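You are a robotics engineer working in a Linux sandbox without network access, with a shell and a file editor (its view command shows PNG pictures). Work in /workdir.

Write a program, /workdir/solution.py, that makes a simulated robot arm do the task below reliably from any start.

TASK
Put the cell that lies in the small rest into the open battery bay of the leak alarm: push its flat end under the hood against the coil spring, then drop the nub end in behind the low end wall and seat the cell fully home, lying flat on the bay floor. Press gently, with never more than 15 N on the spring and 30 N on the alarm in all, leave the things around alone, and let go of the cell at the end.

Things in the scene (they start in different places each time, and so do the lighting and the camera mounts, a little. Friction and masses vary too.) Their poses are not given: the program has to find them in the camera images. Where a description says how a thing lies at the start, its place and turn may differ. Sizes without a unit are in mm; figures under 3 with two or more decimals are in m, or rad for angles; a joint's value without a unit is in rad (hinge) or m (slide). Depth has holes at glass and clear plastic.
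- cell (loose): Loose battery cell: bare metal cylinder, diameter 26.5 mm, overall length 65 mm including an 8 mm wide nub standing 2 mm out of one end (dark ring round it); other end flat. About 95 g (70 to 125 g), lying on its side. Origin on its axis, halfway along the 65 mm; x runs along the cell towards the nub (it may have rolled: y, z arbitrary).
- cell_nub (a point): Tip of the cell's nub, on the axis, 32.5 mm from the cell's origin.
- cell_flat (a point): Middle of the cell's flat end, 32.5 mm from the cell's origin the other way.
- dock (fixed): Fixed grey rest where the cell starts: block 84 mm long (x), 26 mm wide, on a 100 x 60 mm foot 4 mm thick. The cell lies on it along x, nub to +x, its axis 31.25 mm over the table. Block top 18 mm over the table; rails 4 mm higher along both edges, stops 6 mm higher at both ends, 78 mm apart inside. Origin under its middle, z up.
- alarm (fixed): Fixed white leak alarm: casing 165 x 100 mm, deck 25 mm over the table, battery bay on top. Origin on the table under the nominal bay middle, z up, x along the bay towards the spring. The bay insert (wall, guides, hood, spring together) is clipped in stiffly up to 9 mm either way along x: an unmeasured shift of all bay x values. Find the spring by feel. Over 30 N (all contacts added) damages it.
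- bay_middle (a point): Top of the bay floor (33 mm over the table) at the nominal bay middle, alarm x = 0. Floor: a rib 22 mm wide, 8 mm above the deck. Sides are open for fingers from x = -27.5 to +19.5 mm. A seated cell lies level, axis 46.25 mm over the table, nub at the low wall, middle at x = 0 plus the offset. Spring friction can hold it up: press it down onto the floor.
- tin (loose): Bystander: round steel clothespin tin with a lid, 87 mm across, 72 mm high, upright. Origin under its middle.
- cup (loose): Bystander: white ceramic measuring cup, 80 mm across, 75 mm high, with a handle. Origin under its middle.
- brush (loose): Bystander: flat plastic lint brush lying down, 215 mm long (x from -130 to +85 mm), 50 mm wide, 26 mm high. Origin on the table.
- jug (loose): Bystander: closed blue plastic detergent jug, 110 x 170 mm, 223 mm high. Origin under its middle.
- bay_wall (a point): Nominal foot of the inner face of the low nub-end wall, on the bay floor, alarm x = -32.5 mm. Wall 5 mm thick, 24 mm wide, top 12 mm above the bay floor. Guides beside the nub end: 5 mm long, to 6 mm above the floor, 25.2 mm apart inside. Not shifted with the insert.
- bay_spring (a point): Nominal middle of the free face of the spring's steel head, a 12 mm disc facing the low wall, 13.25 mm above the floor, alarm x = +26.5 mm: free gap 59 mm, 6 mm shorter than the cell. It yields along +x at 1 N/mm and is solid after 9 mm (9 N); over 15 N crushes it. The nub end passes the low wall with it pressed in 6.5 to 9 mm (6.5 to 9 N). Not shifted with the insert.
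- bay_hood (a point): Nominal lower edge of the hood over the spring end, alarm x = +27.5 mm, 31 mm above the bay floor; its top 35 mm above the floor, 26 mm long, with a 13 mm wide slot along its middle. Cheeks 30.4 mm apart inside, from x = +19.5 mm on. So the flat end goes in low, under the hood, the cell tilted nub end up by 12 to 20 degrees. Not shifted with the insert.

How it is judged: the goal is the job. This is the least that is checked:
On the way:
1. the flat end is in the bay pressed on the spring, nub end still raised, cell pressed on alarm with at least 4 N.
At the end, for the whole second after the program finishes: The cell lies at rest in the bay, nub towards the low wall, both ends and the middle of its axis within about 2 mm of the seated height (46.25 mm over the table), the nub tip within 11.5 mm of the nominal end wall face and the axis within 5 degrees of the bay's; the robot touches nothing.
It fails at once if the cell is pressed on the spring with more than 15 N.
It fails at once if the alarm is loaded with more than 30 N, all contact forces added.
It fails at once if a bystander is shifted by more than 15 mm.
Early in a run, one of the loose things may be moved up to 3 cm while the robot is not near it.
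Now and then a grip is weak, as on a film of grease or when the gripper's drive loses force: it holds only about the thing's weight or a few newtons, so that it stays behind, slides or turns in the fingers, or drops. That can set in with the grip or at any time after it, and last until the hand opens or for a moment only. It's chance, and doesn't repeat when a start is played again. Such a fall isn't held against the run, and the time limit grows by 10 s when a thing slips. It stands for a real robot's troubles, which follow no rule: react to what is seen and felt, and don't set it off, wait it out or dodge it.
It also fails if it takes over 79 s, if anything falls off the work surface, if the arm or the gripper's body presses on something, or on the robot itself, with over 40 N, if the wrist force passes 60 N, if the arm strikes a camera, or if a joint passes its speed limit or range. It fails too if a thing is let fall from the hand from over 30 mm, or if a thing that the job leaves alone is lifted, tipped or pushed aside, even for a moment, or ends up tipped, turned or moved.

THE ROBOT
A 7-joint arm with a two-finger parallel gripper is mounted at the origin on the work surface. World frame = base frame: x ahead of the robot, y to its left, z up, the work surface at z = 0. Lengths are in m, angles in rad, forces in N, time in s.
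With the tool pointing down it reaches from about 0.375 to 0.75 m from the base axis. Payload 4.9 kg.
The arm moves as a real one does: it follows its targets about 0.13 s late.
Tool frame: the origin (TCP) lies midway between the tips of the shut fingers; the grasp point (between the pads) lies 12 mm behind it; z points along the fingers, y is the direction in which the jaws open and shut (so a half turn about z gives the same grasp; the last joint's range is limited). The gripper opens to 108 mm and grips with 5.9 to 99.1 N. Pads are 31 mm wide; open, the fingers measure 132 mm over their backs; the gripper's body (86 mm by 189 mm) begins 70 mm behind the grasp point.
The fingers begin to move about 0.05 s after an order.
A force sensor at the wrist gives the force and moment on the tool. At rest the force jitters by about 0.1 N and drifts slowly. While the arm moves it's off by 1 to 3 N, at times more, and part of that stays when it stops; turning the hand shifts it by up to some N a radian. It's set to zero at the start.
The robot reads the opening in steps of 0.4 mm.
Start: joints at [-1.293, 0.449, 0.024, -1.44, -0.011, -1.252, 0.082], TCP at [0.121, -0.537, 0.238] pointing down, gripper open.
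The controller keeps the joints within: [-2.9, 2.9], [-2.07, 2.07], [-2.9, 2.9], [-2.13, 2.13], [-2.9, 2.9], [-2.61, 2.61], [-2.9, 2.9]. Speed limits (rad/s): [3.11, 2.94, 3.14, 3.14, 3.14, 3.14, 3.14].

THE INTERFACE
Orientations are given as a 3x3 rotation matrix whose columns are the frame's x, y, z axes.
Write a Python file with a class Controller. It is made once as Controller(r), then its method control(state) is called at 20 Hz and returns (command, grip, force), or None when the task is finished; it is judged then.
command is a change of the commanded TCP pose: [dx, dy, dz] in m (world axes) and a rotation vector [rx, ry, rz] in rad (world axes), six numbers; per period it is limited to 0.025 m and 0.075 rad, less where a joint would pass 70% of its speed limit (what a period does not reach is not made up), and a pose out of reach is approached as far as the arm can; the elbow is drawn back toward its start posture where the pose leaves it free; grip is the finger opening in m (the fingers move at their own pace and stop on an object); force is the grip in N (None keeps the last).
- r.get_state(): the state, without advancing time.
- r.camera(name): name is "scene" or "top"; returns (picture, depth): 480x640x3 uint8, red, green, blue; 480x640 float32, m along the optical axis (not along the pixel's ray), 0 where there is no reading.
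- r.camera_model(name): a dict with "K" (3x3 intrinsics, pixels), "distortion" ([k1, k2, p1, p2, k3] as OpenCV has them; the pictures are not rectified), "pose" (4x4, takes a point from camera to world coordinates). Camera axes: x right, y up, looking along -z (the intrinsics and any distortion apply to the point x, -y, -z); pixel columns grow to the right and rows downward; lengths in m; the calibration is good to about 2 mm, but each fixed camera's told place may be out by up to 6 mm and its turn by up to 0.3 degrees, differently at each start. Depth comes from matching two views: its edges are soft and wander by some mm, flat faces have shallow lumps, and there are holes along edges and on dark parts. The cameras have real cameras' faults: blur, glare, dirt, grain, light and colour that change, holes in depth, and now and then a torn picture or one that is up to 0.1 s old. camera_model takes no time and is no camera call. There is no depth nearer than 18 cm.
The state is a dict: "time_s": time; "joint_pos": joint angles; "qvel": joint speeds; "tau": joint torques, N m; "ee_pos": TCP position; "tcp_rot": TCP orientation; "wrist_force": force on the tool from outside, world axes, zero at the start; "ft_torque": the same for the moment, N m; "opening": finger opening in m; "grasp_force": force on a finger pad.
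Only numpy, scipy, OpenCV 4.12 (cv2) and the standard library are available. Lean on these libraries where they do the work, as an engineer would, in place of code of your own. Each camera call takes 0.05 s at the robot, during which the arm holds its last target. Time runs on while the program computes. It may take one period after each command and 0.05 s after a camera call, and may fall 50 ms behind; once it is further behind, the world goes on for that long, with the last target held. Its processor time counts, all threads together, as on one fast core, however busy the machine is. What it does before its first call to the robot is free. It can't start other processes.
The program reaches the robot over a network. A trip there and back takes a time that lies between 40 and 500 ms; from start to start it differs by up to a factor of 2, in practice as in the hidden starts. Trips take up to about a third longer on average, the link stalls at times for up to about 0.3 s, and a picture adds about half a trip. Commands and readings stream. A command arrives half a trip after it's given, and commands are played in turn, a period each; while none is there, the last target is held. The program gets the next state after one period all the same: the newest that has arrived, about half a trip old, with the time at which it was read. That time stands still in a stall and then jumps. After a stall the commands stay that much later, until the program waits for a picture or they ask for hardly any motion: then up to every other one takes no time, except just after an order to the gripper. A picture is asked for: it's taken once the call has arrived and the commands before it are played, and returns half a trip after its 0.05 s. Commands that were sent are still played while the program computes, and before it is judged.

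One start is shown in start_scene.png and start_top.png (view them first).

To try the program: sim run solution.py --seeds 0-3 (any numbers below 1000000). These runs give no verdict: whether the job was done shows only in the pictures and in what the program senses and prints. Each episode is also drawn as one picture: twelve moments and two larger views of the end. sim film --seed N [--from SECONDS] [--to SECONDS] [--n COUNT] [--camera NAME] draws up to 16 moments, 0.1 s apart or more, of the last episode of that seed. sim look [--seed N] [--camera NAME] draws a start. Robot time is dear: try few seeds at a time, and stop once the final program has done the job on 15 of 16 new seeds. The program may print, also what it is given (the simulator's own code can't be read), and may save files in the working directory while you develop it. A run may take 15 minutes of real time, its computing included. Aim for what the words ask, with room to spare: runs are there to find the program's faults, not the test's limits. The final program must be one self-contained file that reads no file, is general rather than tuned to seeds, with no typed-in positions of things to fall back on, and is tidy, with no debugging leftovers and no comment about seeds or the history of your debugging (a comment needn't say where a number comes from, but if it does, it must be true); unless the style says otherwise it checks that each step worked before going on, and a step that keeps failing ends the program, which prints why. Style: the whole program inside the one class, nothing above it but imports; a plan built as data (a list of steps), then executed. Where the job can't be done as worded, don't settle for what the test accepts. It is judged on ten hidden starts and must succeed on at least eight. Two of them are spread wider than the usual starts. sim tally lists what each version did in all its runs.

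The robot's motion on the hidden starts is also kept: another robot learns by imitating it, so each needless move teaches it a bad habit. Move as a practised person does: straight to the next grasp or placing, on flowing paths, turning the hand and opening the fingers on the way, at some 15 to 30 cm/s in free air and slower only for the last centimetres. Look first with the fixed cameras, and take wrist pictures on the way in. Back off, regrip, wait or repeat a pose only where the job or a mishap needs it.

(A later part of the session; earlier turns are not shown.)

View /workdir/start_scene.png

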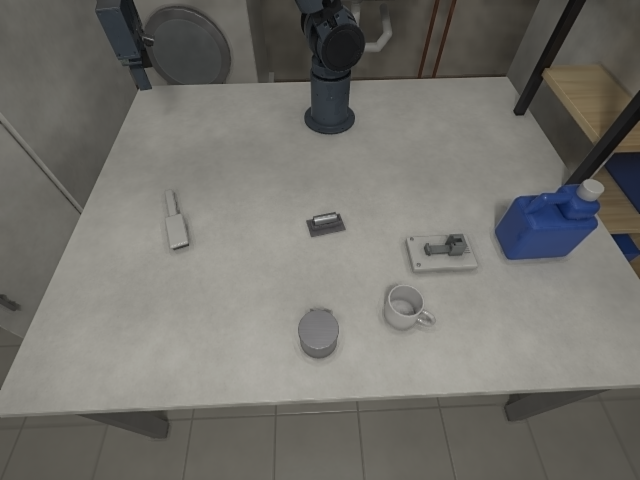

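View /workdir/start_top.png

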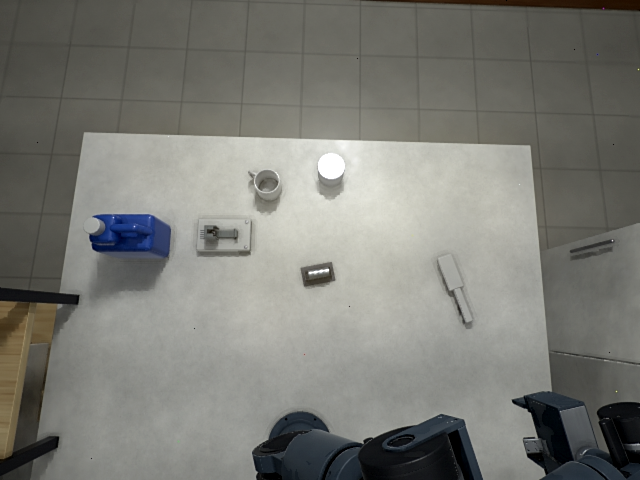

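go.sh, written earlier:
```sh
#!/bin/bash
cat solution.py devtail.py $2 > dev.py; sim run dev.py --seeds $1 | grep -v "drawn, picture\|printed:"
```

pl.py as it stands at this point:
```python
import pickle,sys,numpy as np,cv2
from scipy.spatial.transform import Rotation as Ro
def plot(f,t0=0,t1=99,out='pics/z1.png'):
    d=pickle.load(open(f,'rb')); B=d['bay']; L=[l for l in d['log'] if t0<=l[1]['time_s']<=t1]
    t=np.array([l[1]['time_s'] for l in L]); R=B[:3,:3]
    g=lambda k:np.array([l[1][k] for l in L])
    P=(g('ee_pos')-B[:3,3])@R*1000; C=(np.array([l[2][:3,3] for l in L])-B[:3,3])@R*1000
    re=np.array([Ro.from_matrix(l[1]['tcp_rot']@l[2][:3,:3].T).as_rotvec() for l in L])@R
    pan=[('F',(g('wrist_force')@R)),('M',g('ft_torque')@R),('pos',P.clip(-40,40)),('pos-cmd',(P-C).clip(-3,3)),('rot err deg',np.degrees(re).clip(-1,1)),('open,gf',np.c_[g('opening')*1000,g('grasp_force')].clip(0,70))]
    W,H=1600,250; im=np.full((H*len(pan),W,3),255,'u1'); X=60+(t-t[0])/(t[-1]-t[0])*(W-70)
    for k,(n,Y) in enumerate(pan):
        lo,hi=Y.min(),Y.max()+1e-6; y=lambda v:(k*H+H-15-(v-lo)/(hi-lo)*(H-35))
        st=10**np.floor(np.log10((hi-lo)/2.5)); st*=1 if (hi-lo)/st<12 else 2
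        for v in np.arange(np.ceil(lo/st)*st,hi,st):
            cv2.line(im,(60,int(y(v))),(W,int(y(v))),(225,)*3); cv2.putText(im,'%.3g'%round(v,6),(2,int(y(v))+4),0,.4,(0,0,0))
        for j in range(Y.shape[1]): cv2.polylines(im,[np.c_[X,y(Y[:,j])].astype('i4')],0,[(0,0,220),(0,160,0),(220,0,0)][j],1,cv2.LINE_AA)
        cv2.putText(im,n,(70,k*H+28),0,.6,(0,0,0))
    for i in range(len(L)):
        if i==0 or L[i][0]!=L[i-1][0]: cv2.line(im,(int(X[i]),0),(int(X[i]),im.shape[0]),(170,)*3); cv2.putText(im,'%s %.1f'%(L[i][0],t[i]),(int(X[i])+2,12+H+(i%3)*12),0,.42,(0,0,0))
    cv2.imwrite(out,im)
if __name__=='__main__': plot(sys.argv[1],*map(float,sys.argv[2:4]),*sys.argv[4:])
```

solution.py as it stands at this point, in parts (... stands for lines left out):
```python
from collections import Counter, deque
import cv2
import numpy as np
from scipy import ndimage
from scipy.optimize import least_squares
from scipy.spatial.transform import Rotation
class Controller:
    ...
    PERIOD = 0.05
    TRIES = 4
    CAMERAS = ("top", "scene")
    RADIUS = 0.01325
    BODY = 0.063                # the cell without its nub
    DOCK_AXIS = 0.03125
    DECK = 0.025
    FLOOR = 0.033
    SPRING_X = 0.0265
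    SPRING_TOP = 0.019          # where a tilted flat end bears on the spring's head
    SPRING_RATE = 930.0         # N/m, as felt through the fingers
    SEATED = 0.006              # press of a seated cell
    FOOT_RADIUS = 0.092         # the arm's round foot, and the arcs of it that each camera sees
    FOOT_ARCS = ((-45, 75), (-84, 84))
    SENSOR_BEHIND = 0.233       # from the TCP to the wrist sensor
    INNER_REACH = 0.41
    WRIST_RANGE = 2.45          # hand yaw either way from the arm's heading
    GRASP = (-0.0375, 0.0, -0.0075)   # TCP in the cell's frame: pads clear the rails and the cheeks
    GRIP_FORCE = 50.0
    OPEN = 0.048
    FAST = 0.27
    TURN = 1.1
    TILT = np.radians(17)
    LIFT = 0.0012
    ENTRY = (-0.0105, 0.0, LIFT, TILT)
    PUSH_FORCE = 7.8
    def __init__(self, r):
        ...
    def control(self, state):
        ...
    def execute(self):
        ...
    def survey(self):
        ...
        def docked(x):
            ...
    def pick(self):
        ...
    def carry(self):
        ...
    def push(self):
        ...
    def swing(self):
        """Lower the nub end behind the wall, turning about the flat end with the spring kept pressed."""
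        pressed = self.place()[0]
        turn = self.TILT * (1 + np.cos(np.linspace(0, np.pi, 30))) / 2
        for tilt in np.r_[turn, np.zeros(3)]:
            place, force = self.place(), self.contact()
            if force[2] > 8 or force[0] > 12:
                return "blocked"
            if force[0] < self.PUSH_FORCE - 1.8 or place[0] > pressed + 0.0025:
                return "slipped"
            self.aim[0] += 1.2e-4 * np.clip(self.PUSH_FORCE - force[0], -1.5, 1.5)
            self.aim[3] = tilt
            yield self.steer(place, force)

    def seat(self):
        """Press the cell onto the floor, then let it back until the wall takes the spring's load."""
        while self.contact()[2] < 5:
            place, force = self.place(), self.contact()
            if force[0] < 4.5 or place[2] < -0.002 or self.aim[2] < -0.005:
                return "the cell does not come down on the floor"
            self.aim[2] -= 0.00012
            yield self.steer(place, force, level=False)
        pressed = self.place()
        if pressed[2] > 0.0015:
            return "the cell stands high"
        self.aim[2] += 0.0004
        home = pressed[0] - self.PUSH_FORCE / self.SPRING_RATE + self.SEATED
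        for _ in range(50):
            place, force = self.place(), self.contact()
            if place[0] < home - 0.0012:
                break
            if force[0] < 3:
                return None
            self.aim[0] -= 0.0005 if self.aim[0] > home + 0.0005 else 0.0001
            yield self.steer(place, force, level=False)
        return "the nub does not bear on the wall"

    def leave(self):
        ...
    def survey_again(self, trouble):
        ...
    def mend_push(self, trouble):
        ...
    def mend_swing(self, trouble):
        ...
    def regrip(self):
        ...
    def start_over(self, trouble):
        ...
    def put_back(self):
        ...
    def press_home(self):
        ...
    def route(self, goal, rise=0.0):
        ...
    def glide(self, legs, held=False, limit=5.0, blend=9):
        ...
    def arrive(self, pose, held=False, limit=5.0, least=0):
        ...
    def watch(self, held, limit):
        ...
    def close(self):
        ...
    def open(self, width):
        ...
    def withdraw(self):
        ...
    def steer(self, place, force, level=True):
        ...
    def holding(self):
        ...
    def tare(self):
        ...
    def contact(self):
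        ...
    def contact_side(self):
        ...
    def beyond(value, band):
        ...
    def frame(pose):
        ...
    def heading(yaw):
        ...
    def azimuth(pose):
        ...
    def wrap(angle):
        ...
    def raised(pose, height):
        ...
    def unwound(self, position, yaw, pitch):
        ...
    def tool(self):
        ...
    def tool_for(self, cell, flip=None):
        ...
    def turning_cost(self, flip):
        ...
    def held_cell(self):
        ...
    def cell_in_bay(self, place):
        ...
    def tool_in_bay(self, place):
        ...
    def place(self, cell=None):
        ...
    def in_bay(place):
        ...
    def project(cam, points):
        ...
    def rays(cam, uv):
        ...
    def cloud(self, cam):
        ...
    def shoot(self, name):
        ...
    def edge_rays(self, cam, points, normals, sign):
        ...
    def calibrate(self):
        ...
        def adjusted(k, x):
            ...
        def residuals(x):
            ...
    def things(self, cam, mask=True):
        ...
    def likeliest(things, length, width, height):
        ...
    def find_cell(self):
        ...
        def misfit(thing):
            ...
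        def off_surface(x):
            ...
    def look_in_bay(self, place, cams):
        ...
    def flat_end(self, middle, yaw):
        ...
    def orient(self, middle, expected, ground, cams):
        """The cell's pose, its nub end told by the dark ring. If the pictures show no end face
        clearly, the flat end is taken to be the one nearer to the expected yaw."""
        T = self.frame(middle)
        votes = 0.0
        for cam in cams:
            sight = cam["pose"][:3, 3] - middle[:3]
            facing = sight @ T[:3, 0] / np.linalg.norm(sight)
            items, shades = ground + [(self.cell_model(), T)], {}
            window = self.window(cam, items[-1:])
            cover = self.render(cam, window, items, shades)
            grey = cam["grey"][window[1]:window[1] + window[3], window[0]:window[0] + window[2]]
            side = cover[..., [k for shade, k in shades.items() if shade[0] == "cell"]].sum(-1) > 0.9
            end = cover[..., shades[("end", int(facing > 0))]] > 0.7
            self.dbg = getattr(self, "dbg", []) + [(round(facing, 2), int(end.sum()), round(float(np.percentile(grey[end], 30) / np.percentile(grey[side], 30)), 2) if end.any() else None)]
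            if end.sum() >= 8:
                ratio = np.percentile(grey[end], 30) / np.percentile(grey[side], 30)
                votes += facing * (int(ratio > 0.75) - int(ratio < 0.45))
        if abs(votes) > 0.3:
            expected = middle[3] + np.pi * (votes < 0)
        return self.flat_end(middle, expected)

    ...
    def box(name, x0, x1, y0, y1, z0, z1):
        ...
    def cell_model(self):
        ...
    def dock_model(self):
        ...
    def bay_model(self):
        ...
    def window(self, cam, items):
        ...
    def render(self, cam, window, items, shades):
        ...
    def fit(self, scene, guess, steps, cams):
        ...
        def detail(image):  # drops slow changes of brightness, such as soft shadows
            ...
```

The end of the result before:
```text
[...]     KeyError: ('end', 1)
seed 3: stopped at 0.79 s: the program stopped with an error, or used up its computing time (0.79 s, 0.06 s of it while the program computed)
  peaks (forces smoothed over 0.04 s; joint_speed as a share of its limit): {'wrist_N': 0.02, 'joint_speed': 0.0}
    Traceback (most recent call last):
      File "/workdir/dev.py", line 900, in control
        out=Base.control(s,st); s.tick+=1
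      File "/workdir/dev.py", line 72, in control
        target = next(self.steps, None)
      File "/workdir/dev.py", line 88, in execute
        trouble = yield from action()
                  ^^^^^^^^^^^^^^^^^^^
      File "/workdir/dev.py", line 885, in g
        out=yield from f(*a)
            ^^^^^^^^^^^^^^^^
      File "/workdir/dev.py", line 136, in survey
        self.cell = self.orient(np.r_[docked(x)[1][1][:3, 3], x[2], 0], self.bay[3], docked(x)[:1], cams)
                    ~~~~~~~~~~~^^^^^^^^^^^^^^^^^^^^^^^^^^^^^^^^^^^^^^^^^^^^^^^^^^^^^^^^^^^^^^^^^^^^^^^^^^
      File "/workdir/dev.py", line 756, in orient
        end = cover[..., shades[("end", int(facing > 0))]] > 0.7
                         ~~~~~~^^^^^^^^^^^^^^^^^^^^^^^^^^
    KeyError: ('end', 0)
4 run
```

```bash
cd /workdir; wc -l solution.py; sed -i 's|end = cover\[..., shades\[("end", int(facing > 0))\]\] > 0.7|end = cover[..., [k for shade, k in shades.items() if shade[0] == "end"]].sum(-1) > 0.7|' solution.py
python3 - <<'E'
s=open('pl.py').read()
s=s.replace("('M',g('ft_torque')@R),('pos',P.clip(-40,40))","('contact',np.array([l[3][1] if l[3] is not None else [0,0,0] for l in L])),('place',np.array([l[3][0][:3]*1000 if l[3] is not None else [0,0,0] for l in L]).clip(-4,12))").replace("('rot err deg',np.degrees(re).clip(-1,1))","('speed,z',np.c_[np.r_[0,np.linalg.norm(np.diff(P,axis=0),axis=1)/np.maximum(np.diff(t),.02)],P[:,2]])")
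open('pl.py','w').write(s)
E
python3 pl.py data/r_512_151.pkl 0 99; python3 pl.py data/r_501_-266.pkl 0 99 pics/z2.png
```

View /workdir/pics/z1.png

View /workdir/pics/z2.png

```text
867 solution.py
```

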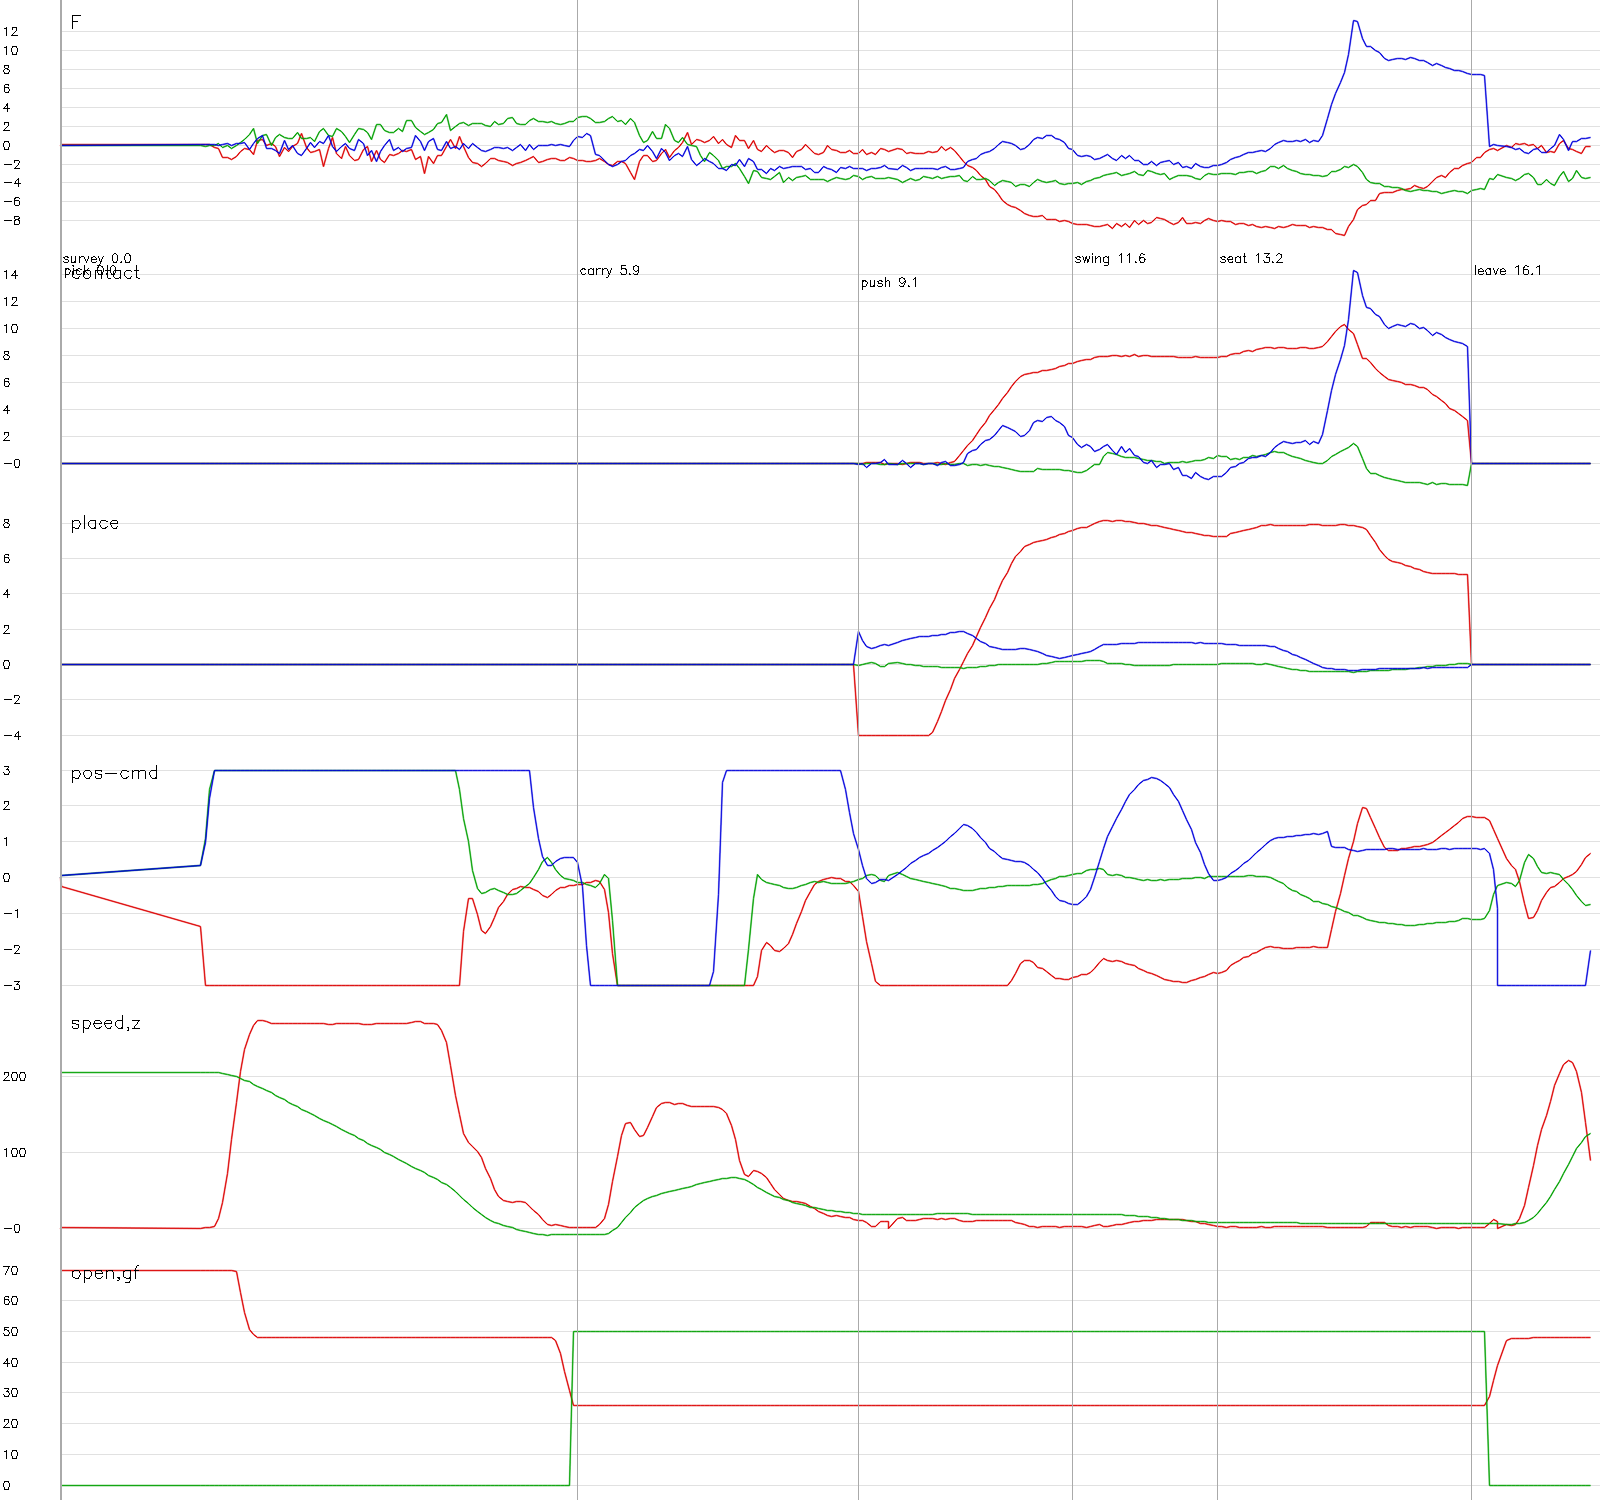

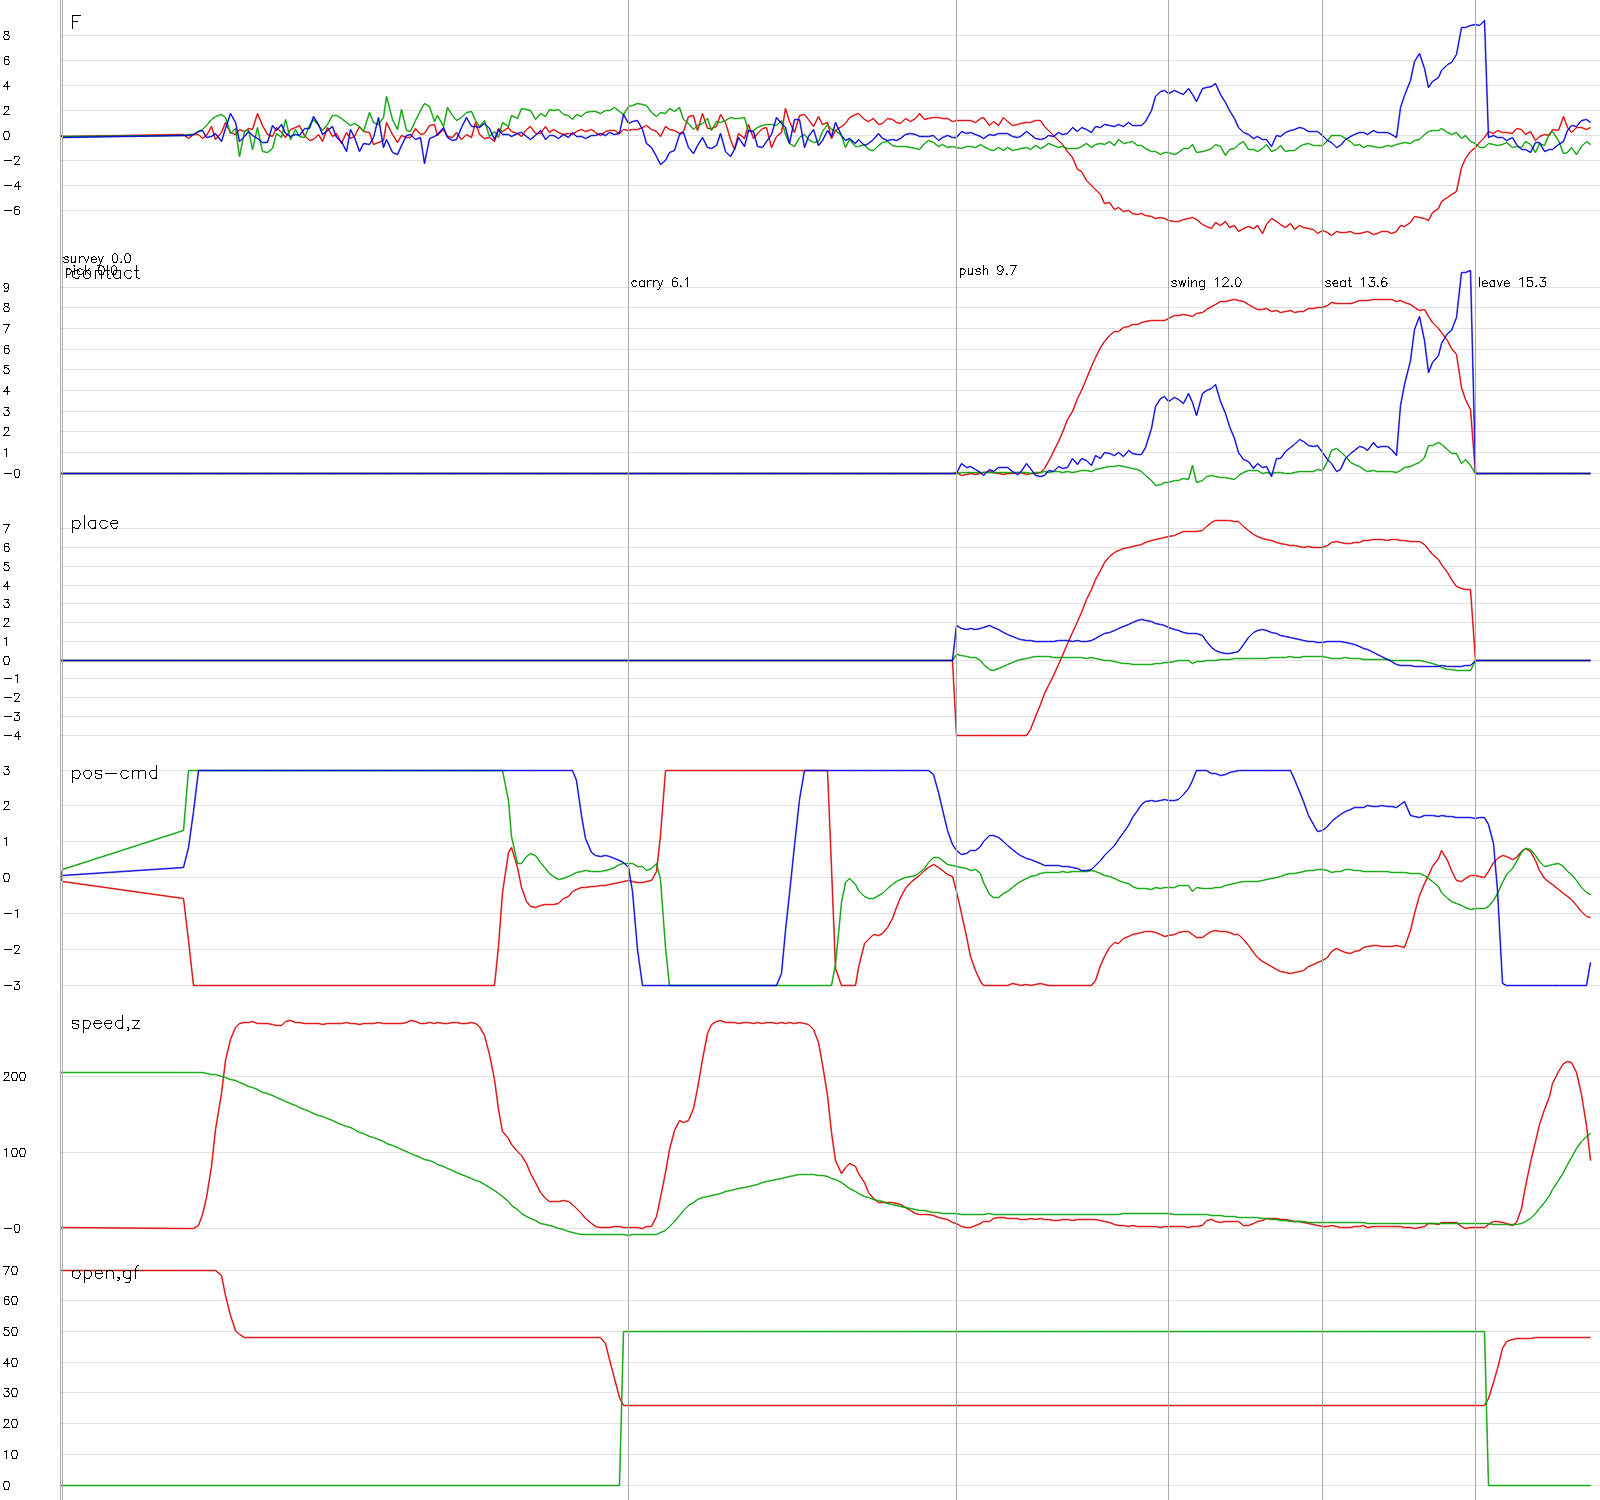

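```bash
cd /workdir; python3 - <<'E'
s=open('solution.py').read()
s=s.replace("""        while self.contact()[2] < 5:
""","""        while self.contact()[2] < 4.5:
""").replace("self.aim[2] += 0.0004\n","self.aim[2] += 0.0006\n").replace("""else 0.0001
            yield""","""else 0.00015
            self.aim[2] += 2e-5 * np.clip(force[2] - 4, -2, 6)
            yield""").replace("""            self.aim[3] = tilt
""","""            self.aim[2:] = min(self.LIFT, 0.0007 + 0.005 * tilt), tilt
""")
open('solution.py','w').write(s)
E
cat > wig.py <<'E'
Dev=Controller
class Controller(Dev):
    def carry(s):
        out=yield from Dev.carry(s)
        if out or 'w' in s.once: return out
        s.once.add('w')
        p=np.array([-.0032,0,.002,s.TILT])
        yield from s.arrive(s.target,least=5); s.tare()
        yield from s.glide([(s.tool_in_bay(p),.012)],blend=3); res=[]
        for sg in(1,-1):
            p[1]=0; yield from s.arrive(s.tool_in_bay(p),least=5,limit=99)
            while abs(p[1])<.007 and s.contact()[1]*-sg<1.6:
                p[1]+=sg*.00015; yield s.tool_in_bay(p)
            res.append(s.place()[1]*1e3)
        s.notes.append('WIG %.2f %.2f centre %.2f'%(*res,np.mean(res)))
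        yield from s.glide([(s.tool_in_bay([-.0032,0,.002,s.TILT]),.02),(s.tool_in_bay(s.ENTRY),.02)],blend=3,limit=99)
        yield from s.arrive(s.target,least=6)
E
./go.sh 2-9 wig.py
```

```text
seed 2: ran (23.34 s, 1.39 s of it while the program computed)
  peaks (forces smoothed over 0.04 s; joint_speed as a share of its limit): {'wrist_N': 11.65, 'joint_speed': 0.28}
    The cell is seated.
    596_131 | min grip 50 | survey@0.0 bay [596. 131.  67.] cell [ 537. -110.   63.] nub [((0.0), 0, None), ((0.32), 15, 0.75)] | pick@6.1 | WIG 1.17 -3.17 centre -1.00 | carry@13.7 | push@16.2 [ 9.2 -0.1  1.3 17.3] F[7.5 0.3 0.7] | swing@17.9 [9.  0.1 0.6 0.8] F[8.  0.7 0.9] | seat@19.9 [6.7 0.3 0.2 0.1] F[ 2.2 -1.7 -1.1] shift 0.1 | look [6. 0. 0. 0.]->[6.  0.  1.2 0.2] | leave@21.4
seed 3: ran (22.53 s, 0.59 s of it while the program computed)
  peaks (forces smoothed over 0.04 s; joint_speed as a share of its limit): {'wrist_N': 8.59, 'joint_speed': 0.27}
    The cell is seated.
    542_-231 | min grip 50 | survey@0.0 bay [ 543. -231.   95.] cell [532. 124.  72.] nub [((-0.16), 1, 0.54), ((-0.0), 0, None)] | pick@5.7 | WIG 1.31 -2.88 centre -0.78 | carry@14.0 | push@16.3 [ 7.4  0.1  1.5 17.2] F[ 7.5 -0.2  1.9] | swing@17.9 [ 6.7 -0.5  0.7  0.4] F[ 7.9 -0.1  1.5] | seat@19.4 [ 4.6 -0.3 -0.1  0.1] F[2.9 1.1 8.2] shift 0.0 | look [6. 0. 0. 0.]->[6.3 0.  0.6 0.1] | leave@20.7
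seed 4: ran (22.97 s, 1.06 s of it while the program computed)
  peaks (forces smoothed over 0.04 s; joint_speed as a share of its limit): {'wrist_N': 10.07, 'joint_speed': 0.25}
    The cell is seated.
    578_97 | min grip 50 | survey@0.0 bay [579.  98.  66.] cell [ 657. -141.   78.] nub [((0.03), 0, None), ((0.21), 11, 0.77)] | pick@6.2 | WIG 0.48 -3.78 centre -1.65 | carry@13.8 | push@16.3 [ 8.4 -0.   1.2 17.3] F[7.6 0.3 0.7] | swing@17.9 [8.2 0.  0.6 0.5] F[7.9 1.2 1.1] | seat@19.8 [ 5.9 -0.1 -0.1  0.1] F[ 2.6 -1.5  1.1] shift 0.0 | look [6. 0. 0. 0.]->[6.4 0.  1.3 1.7] | leave@21.1
seed 5: ran (24.12 s, 0.61 s of it while the program computed)
  peaks (forces smoothed over 0.04 s; joint_speed as a share of its limit): {'wrist_N': 9.54, 'joint_speed': 0.17}
    The cell is seated.
    424_-277 | min grip 50 | survey@0.0 bay [ 424. -277.   78.] cell [541. 281.  58.] nub [((-0.29), 10, 0.42), ((-0.0), 0, None)] | pick@6.5 | WIG 1.65 -2.61 centre -0.48 | carry@15.6 | push@17.8 [ 7.4  0.3  1.6 17. ] F[7.5 0.2 1.1] | swing@19.5 [ 6.1 -0.6  1.2  0.2] F[8.3 0.5 1.1] | seat@20.9 [ 4.6 -0.2 -0.2 -0.1] F[ 2.8  1.2 10.1] shift 0.0 | look [6. 0. 0. 0.]->[6.4 0.  0.  1.5] | leave@22.3
seed 6: ran (24.15 s, 1.12 s of it while the program computed)
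  peaks (forces smoothed over 0.04 s; joint_speed as a share of its limit): {'wrist_N': 13.98, 'joint_speed': 0.25}
    The cell is seated.
    436_243 | min grip 50 | survey@0.0 bay [437. 244.  84.] cell [ 557. -159.   91.] nub [((0.1), 0, None), ((0.08), 0, None)] | pick@5.8 | WIG 2.16 -2.09 centre 0.04 | carry@14.1 | push@16.6 [ 8.4  0.1  1.2 17.2] F[ 7.5 -0.2  1.5] | swing@18.2 [8.1 0.1 0.8 1.1] F[8.  1.2 0.5] | seat@20.3 [ 5.6 -0.3  0.2  0. ] F[ 0.9 -0.2 -1.2] shift 0.5 | look [6. 0. 0. 0.]->[6.6 0.  0.  0.2] | leave@22.0
seed 7: ran (24.61 s, 0.48 s of it while the program computed)
  peaks (forces smoothed over 0.04 s; joint_speed as a share of its limit): {'wrist_N': 9.7, 'joint_speed': 0.24}
    The cell is seated.
    591_-213 | min grip 50 | survey@0.0 bay [ 591. -214.   74.] cell [479. 192.  88.] nub [((-0.19), 3, 0.31), ((-0.26), 13, 0.47)] | pick@6.2 | WIG 0.72 -3.55 centre -1.41 | carry@15.1 | push@17.6 [ 7.3 -0.   1.3 17.2] F[7.4 0.6 2.1] | swing@19.3 [ 6.7 -0.1  0.3  0.4] F[7.9 0.4 1.2] | seat@21.3 [ 4.7 -0.2 -0.   0. ] F[3.  0.4 6.9] shift 0.0 | look [6. 0. 0. 0.]->[6.7 0.  1.3 0.2] | leave@22.7
seed 8: ran (24.15 s, 0.41 s of it while the program computed)
  peaks (forces smoothed over 0.04 s; joint_speed as a share of its limit): {'wrist_N': 13.3, 'joint_speed': 0.25}
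    The cell is seated.
    410_302 | min grip 50 | survey@0.0 bay [410. 303. 107.] cell [561. -85. 103.] nub [((0.1), 0, None), ((-0.11), 0, None)] | pick@6.0 | WIG 1.87 -2.38 centre -0.26 | carry@14.6 | push@17.1 [ 8.2  0.1  1.2 17.2] F[7.4 0.3 1.3] | swing@18.8 [ 7.8 -0.1  0.7  0.8] F[7.9 1.1 0.3] | seat@20.7 [ 5.5 -0.2 -0.1  0. ] F[2.2 0.1 0.1] shift 0.2 | look [6. 0. 0. 0.]->[7.3 0.  0.  0.4] | leave@22.3
seed 9: ran (41.17 s, 1.82 s of it while the program computed)
  peaks (forces smoothed over 0.04 s; joint_speed as a share of its limit): {'wrist_N': 21.11, 'joint_speed': 0.41}
    9.3 s, carry: bumped
    27.6 s, swing: blocked
    The cell is seated.
    468_-186 | min grip 7 | survey@0.0 bay [ 469. -187.  106.] cell [450.  79. 132.] nub [((0.01), 0, None), ((-0.54), 29, 0.37)] | pick@6.2 | carry@9.3 | put_back@9.7 | look [-7.8  0.  -2.7 14.4]->[-9.9  0.   0.  17.6] | start_over@14.3 -> pick [ 464.7 -173.    45.6  106.3   17.6] | pick@18.7 | WIG 1.72 -2.57 centre -0.43 | carry@23.9 | push@26.1 [ 9.  -0.2  1.6 17.1] F[7.5 0.4 0.7] | swing@27.6 [ 7.9 -0.2  1.2  0.8] F[ 8.6  1.5 10.1] | look [ 3.   0.   1.7 -4.2]->[6.  0.  0.  0.5] | press_home@39.7 -> True [ 459.7 -155.8   46.2  106.3    0.5] | start_over@39.7 -> done [ 459.7 -155.8   46.2  106.3    0.5]
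8 run
```

```bash
cd /workdir; python3 pl.py data/r_468_-186.pkl 5 42; sim film --seed 9 --from 7.5 --to 12.5 --n 6 --camera scene
cat > lat.py <<'E'
import pickle,numpy as np,solution,cv2
np.set_printoptions(suppress=True,linewidth=200,precision=2)
class R:
    def __init__(s,d,i=0): s.d=d; s.i=i
    def camera(s,n):
        f=s.d['frames'][s.i]; s.i+=1; assert f[0]==n; return f[1:]
    def camera_model(s,n): return s.d['models'][n]
    def get_state(s): return s.d['log'][0][1]
def mk(name,C=solution.Controller):
    d=pickle.load(open('data/r_%s.pkl'%name,'rb')); c=C(R(d)); list(c.survey()); return c,d
if __name__=='__main__':
  for n,e in {'596_131':-1,'542_-231':-.78,'578_97':-1.65,'424_-277':-.48,'436_243':.04,'591_-213':-1.41,'410_302':-.26,'468_-186':-.43}.items():
    c,d=mk(n); lo,hi=np.array(c.table)*1000; b=c.bay; y=c.heading(b[3]+np.pi/2); bay=c.bay_model()
    per=[(c.fit(lambda x:[(bay,c.frame([x[0],x[1],0,x[2],0]))],b[[0,1,3]],[.001,.001,.025],[cam])[:2]-b[:2])@y*1000 for cam in c.cams.values()]
    sc=1495.5/(hi[1]-lo[1]); corr=np.array([(b[0]*1000-(hi[0]+lo[0])/2)*sc+350,(b[1]*1000-(hi[1]+lo[1])/2)*sc])-b[:2]*1000
    print(n,e,lo,hi,'table corr %.2f resid %.2f'%(corr@y,e-corr@y),np.array(per), 'radial %.2f'%(b[:2]@y))
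E
python3 lat.py
```

View /workdir/pics/z1.png

```text
picture: /workdir/pics/part_3_9.png
596_131 -1 [-247.31 -747.68] [948.33 747.95] table corr 0.43 resid -1.43 [-0.31  0.05] radial -0.50
542_-231 -0.78 [-247.59 -747.88] [948.88 748.16] table corr 0.72 resid -1.50 [-0.67  0.09] radial -0.52
578_97 -1.65 [-248.94 -747.89] [947.11 746.95] table corr -0.72 resid -0.93 [-0.72  0.07] radial -0.49
424_-277 -0.48 [-247.18 -747.79] [947.85 748.05] table corr 0.33 resid -0.81 [-0.63  0.08] radial -0.47
436_243 0.04 [-248.31 -748.99] [949.73 748.59] table corr 0.81 resid -0.77 [-0.67  0.35] radial -0.41
591_-213 -1.41 [-247.31 -747.  ] [948.58 747.06] table corr 0.33 resid -1.74 [-0.57  0.17] radial -0.63
410_302 -0.26 [-246.71 -748.8 ] [948.84 747.67] table corr 0.95 resid -1.21 [-0.18  0.17] radial -0.48
468_-186 -0.43 [-246.37 -747.13] [947.4  747.16] table corr 0.45 resid -0.88 [ 0.27 -0.06] radial -0.40
```

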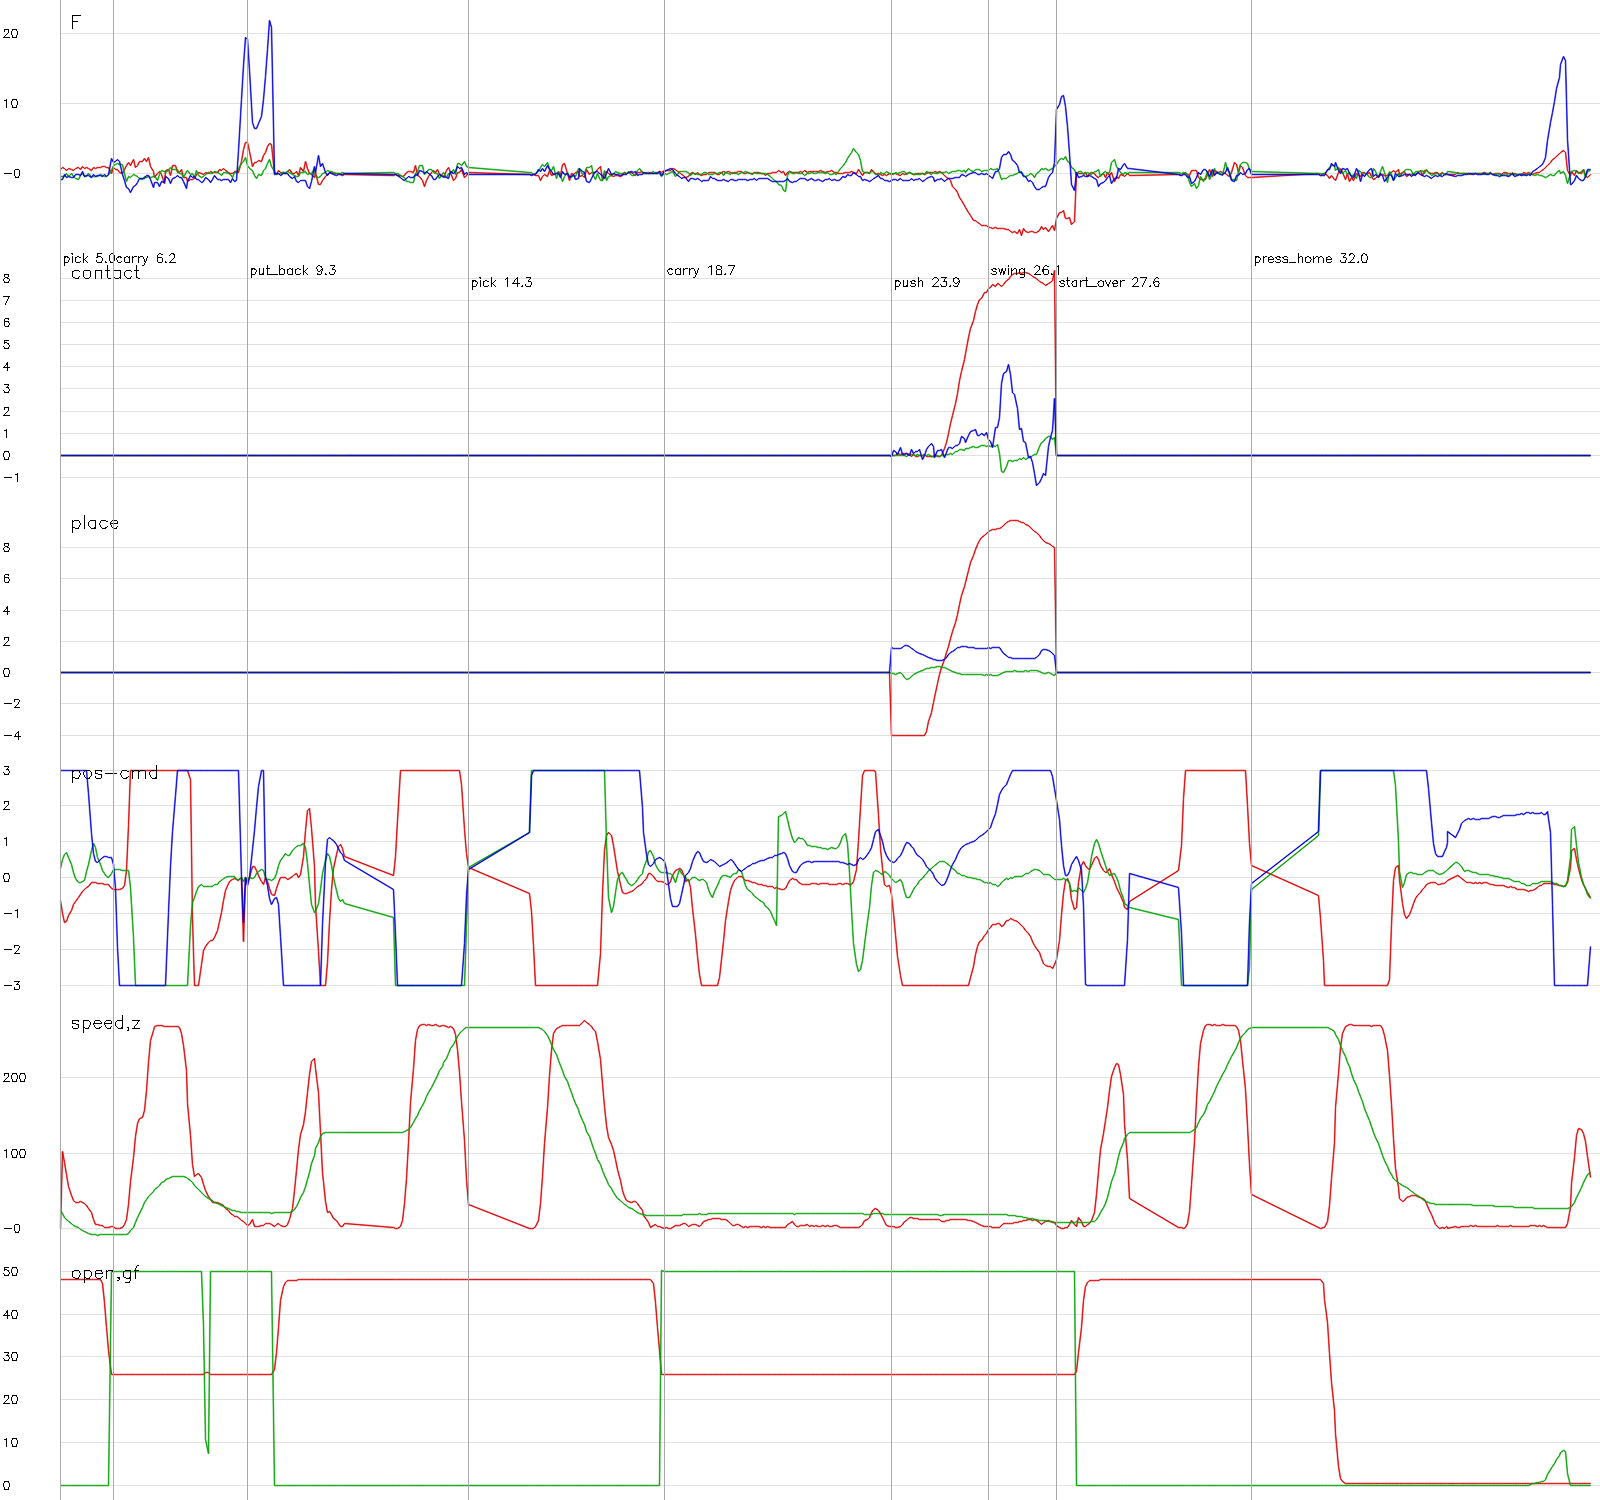

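```bash
cd /workdir; cat > fc.py <<'E'
from lat import *
import sys
c,d=mk(sys.argv[1]); c.flip=1; rows=[]
for i in map(int,sys.argv[2:]):
    c.r.i=i; o=c.find_cell(); print(None if o is None else (o*[1e3,1e3,1e3,57.3,57.3],c.place(o)*[1e3,1e3,1e3,57.3]),c.dbg[2:]); c.dbg=c.dbg[:2]; row=[]
    for n,cam in c.cams.items():
        m=(cam['empty']-cam['depth']>.009)
        print(n,[(t['centre'].round(3),round(t['length'],3),round(t['width'],3),round(t['height'],3),len(t['points'])) for t in c.things(cam,m&~cam['arm'])])
        u,v=c.project(cam,(c.bay if o is None else o)[:3]).astype(int); g=cv2.cvtColor(cam['grey'].astype('u1'),cv2.COLOR_GRAY2BGR); h=g.copy(); h[m,2]=255; h[cam['arm'],0]=200; h[np.isnan(cam['depth']),1]=160
        if o is not None:
            for p,col in((o[:3],(0,255,0)),(o[:3]-c.frame(o)[:3,0]*.063,(0,0,255))): a,b=c.project(cam,p).round().astype(int); g[b,a]=col
        row+=[cv2.resize(x[max(v-50,0):v+50,max(u-50,0):u+50],(400,400),interpolation=0) for x in(g,h)]
    rows.append(np.hstack(row))
cv2.imwrite('pics/z1.png',np.vstack(rows))
E
python3 fc.py 468_-186 6 12 18 24
```

View /workdir/pics/z1.png

```text
None []
top []
scene [(array([ 0.45, -0.21]), 0.076, 0.076, np.float64(0.073), 269)]
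(array([ 464.66, -172.97,   45.63,  106.28,   17.62]), array([-9.9 , -0.  ,  0.  , 17.62])) []
top [(array([ 0.47, -0.21]), 0.072, 0.041, np.float64(0.072), 246)]
scene [(array([ 0.45, -0.21]), 0.072, 0.068, np.float64(0.071), 268)]
None []
top []
scene [(array([ 0.46, -0.19]), 0.062, 0.058, np.float64(0.061), 218)]
(array([ 459.66, -155.83,   46.25,  106.28,    0.51]), array([ 5.98,  0.  , -0.  ,  0.51])) []
top [(array([ 0.47, -0.19]), 0.069, 0.029, np.float64(0.062), 189)]
scene [(array([ 0.46, -0.19]), 0.062, 0.054, np.float64(0.063), 222)]
```

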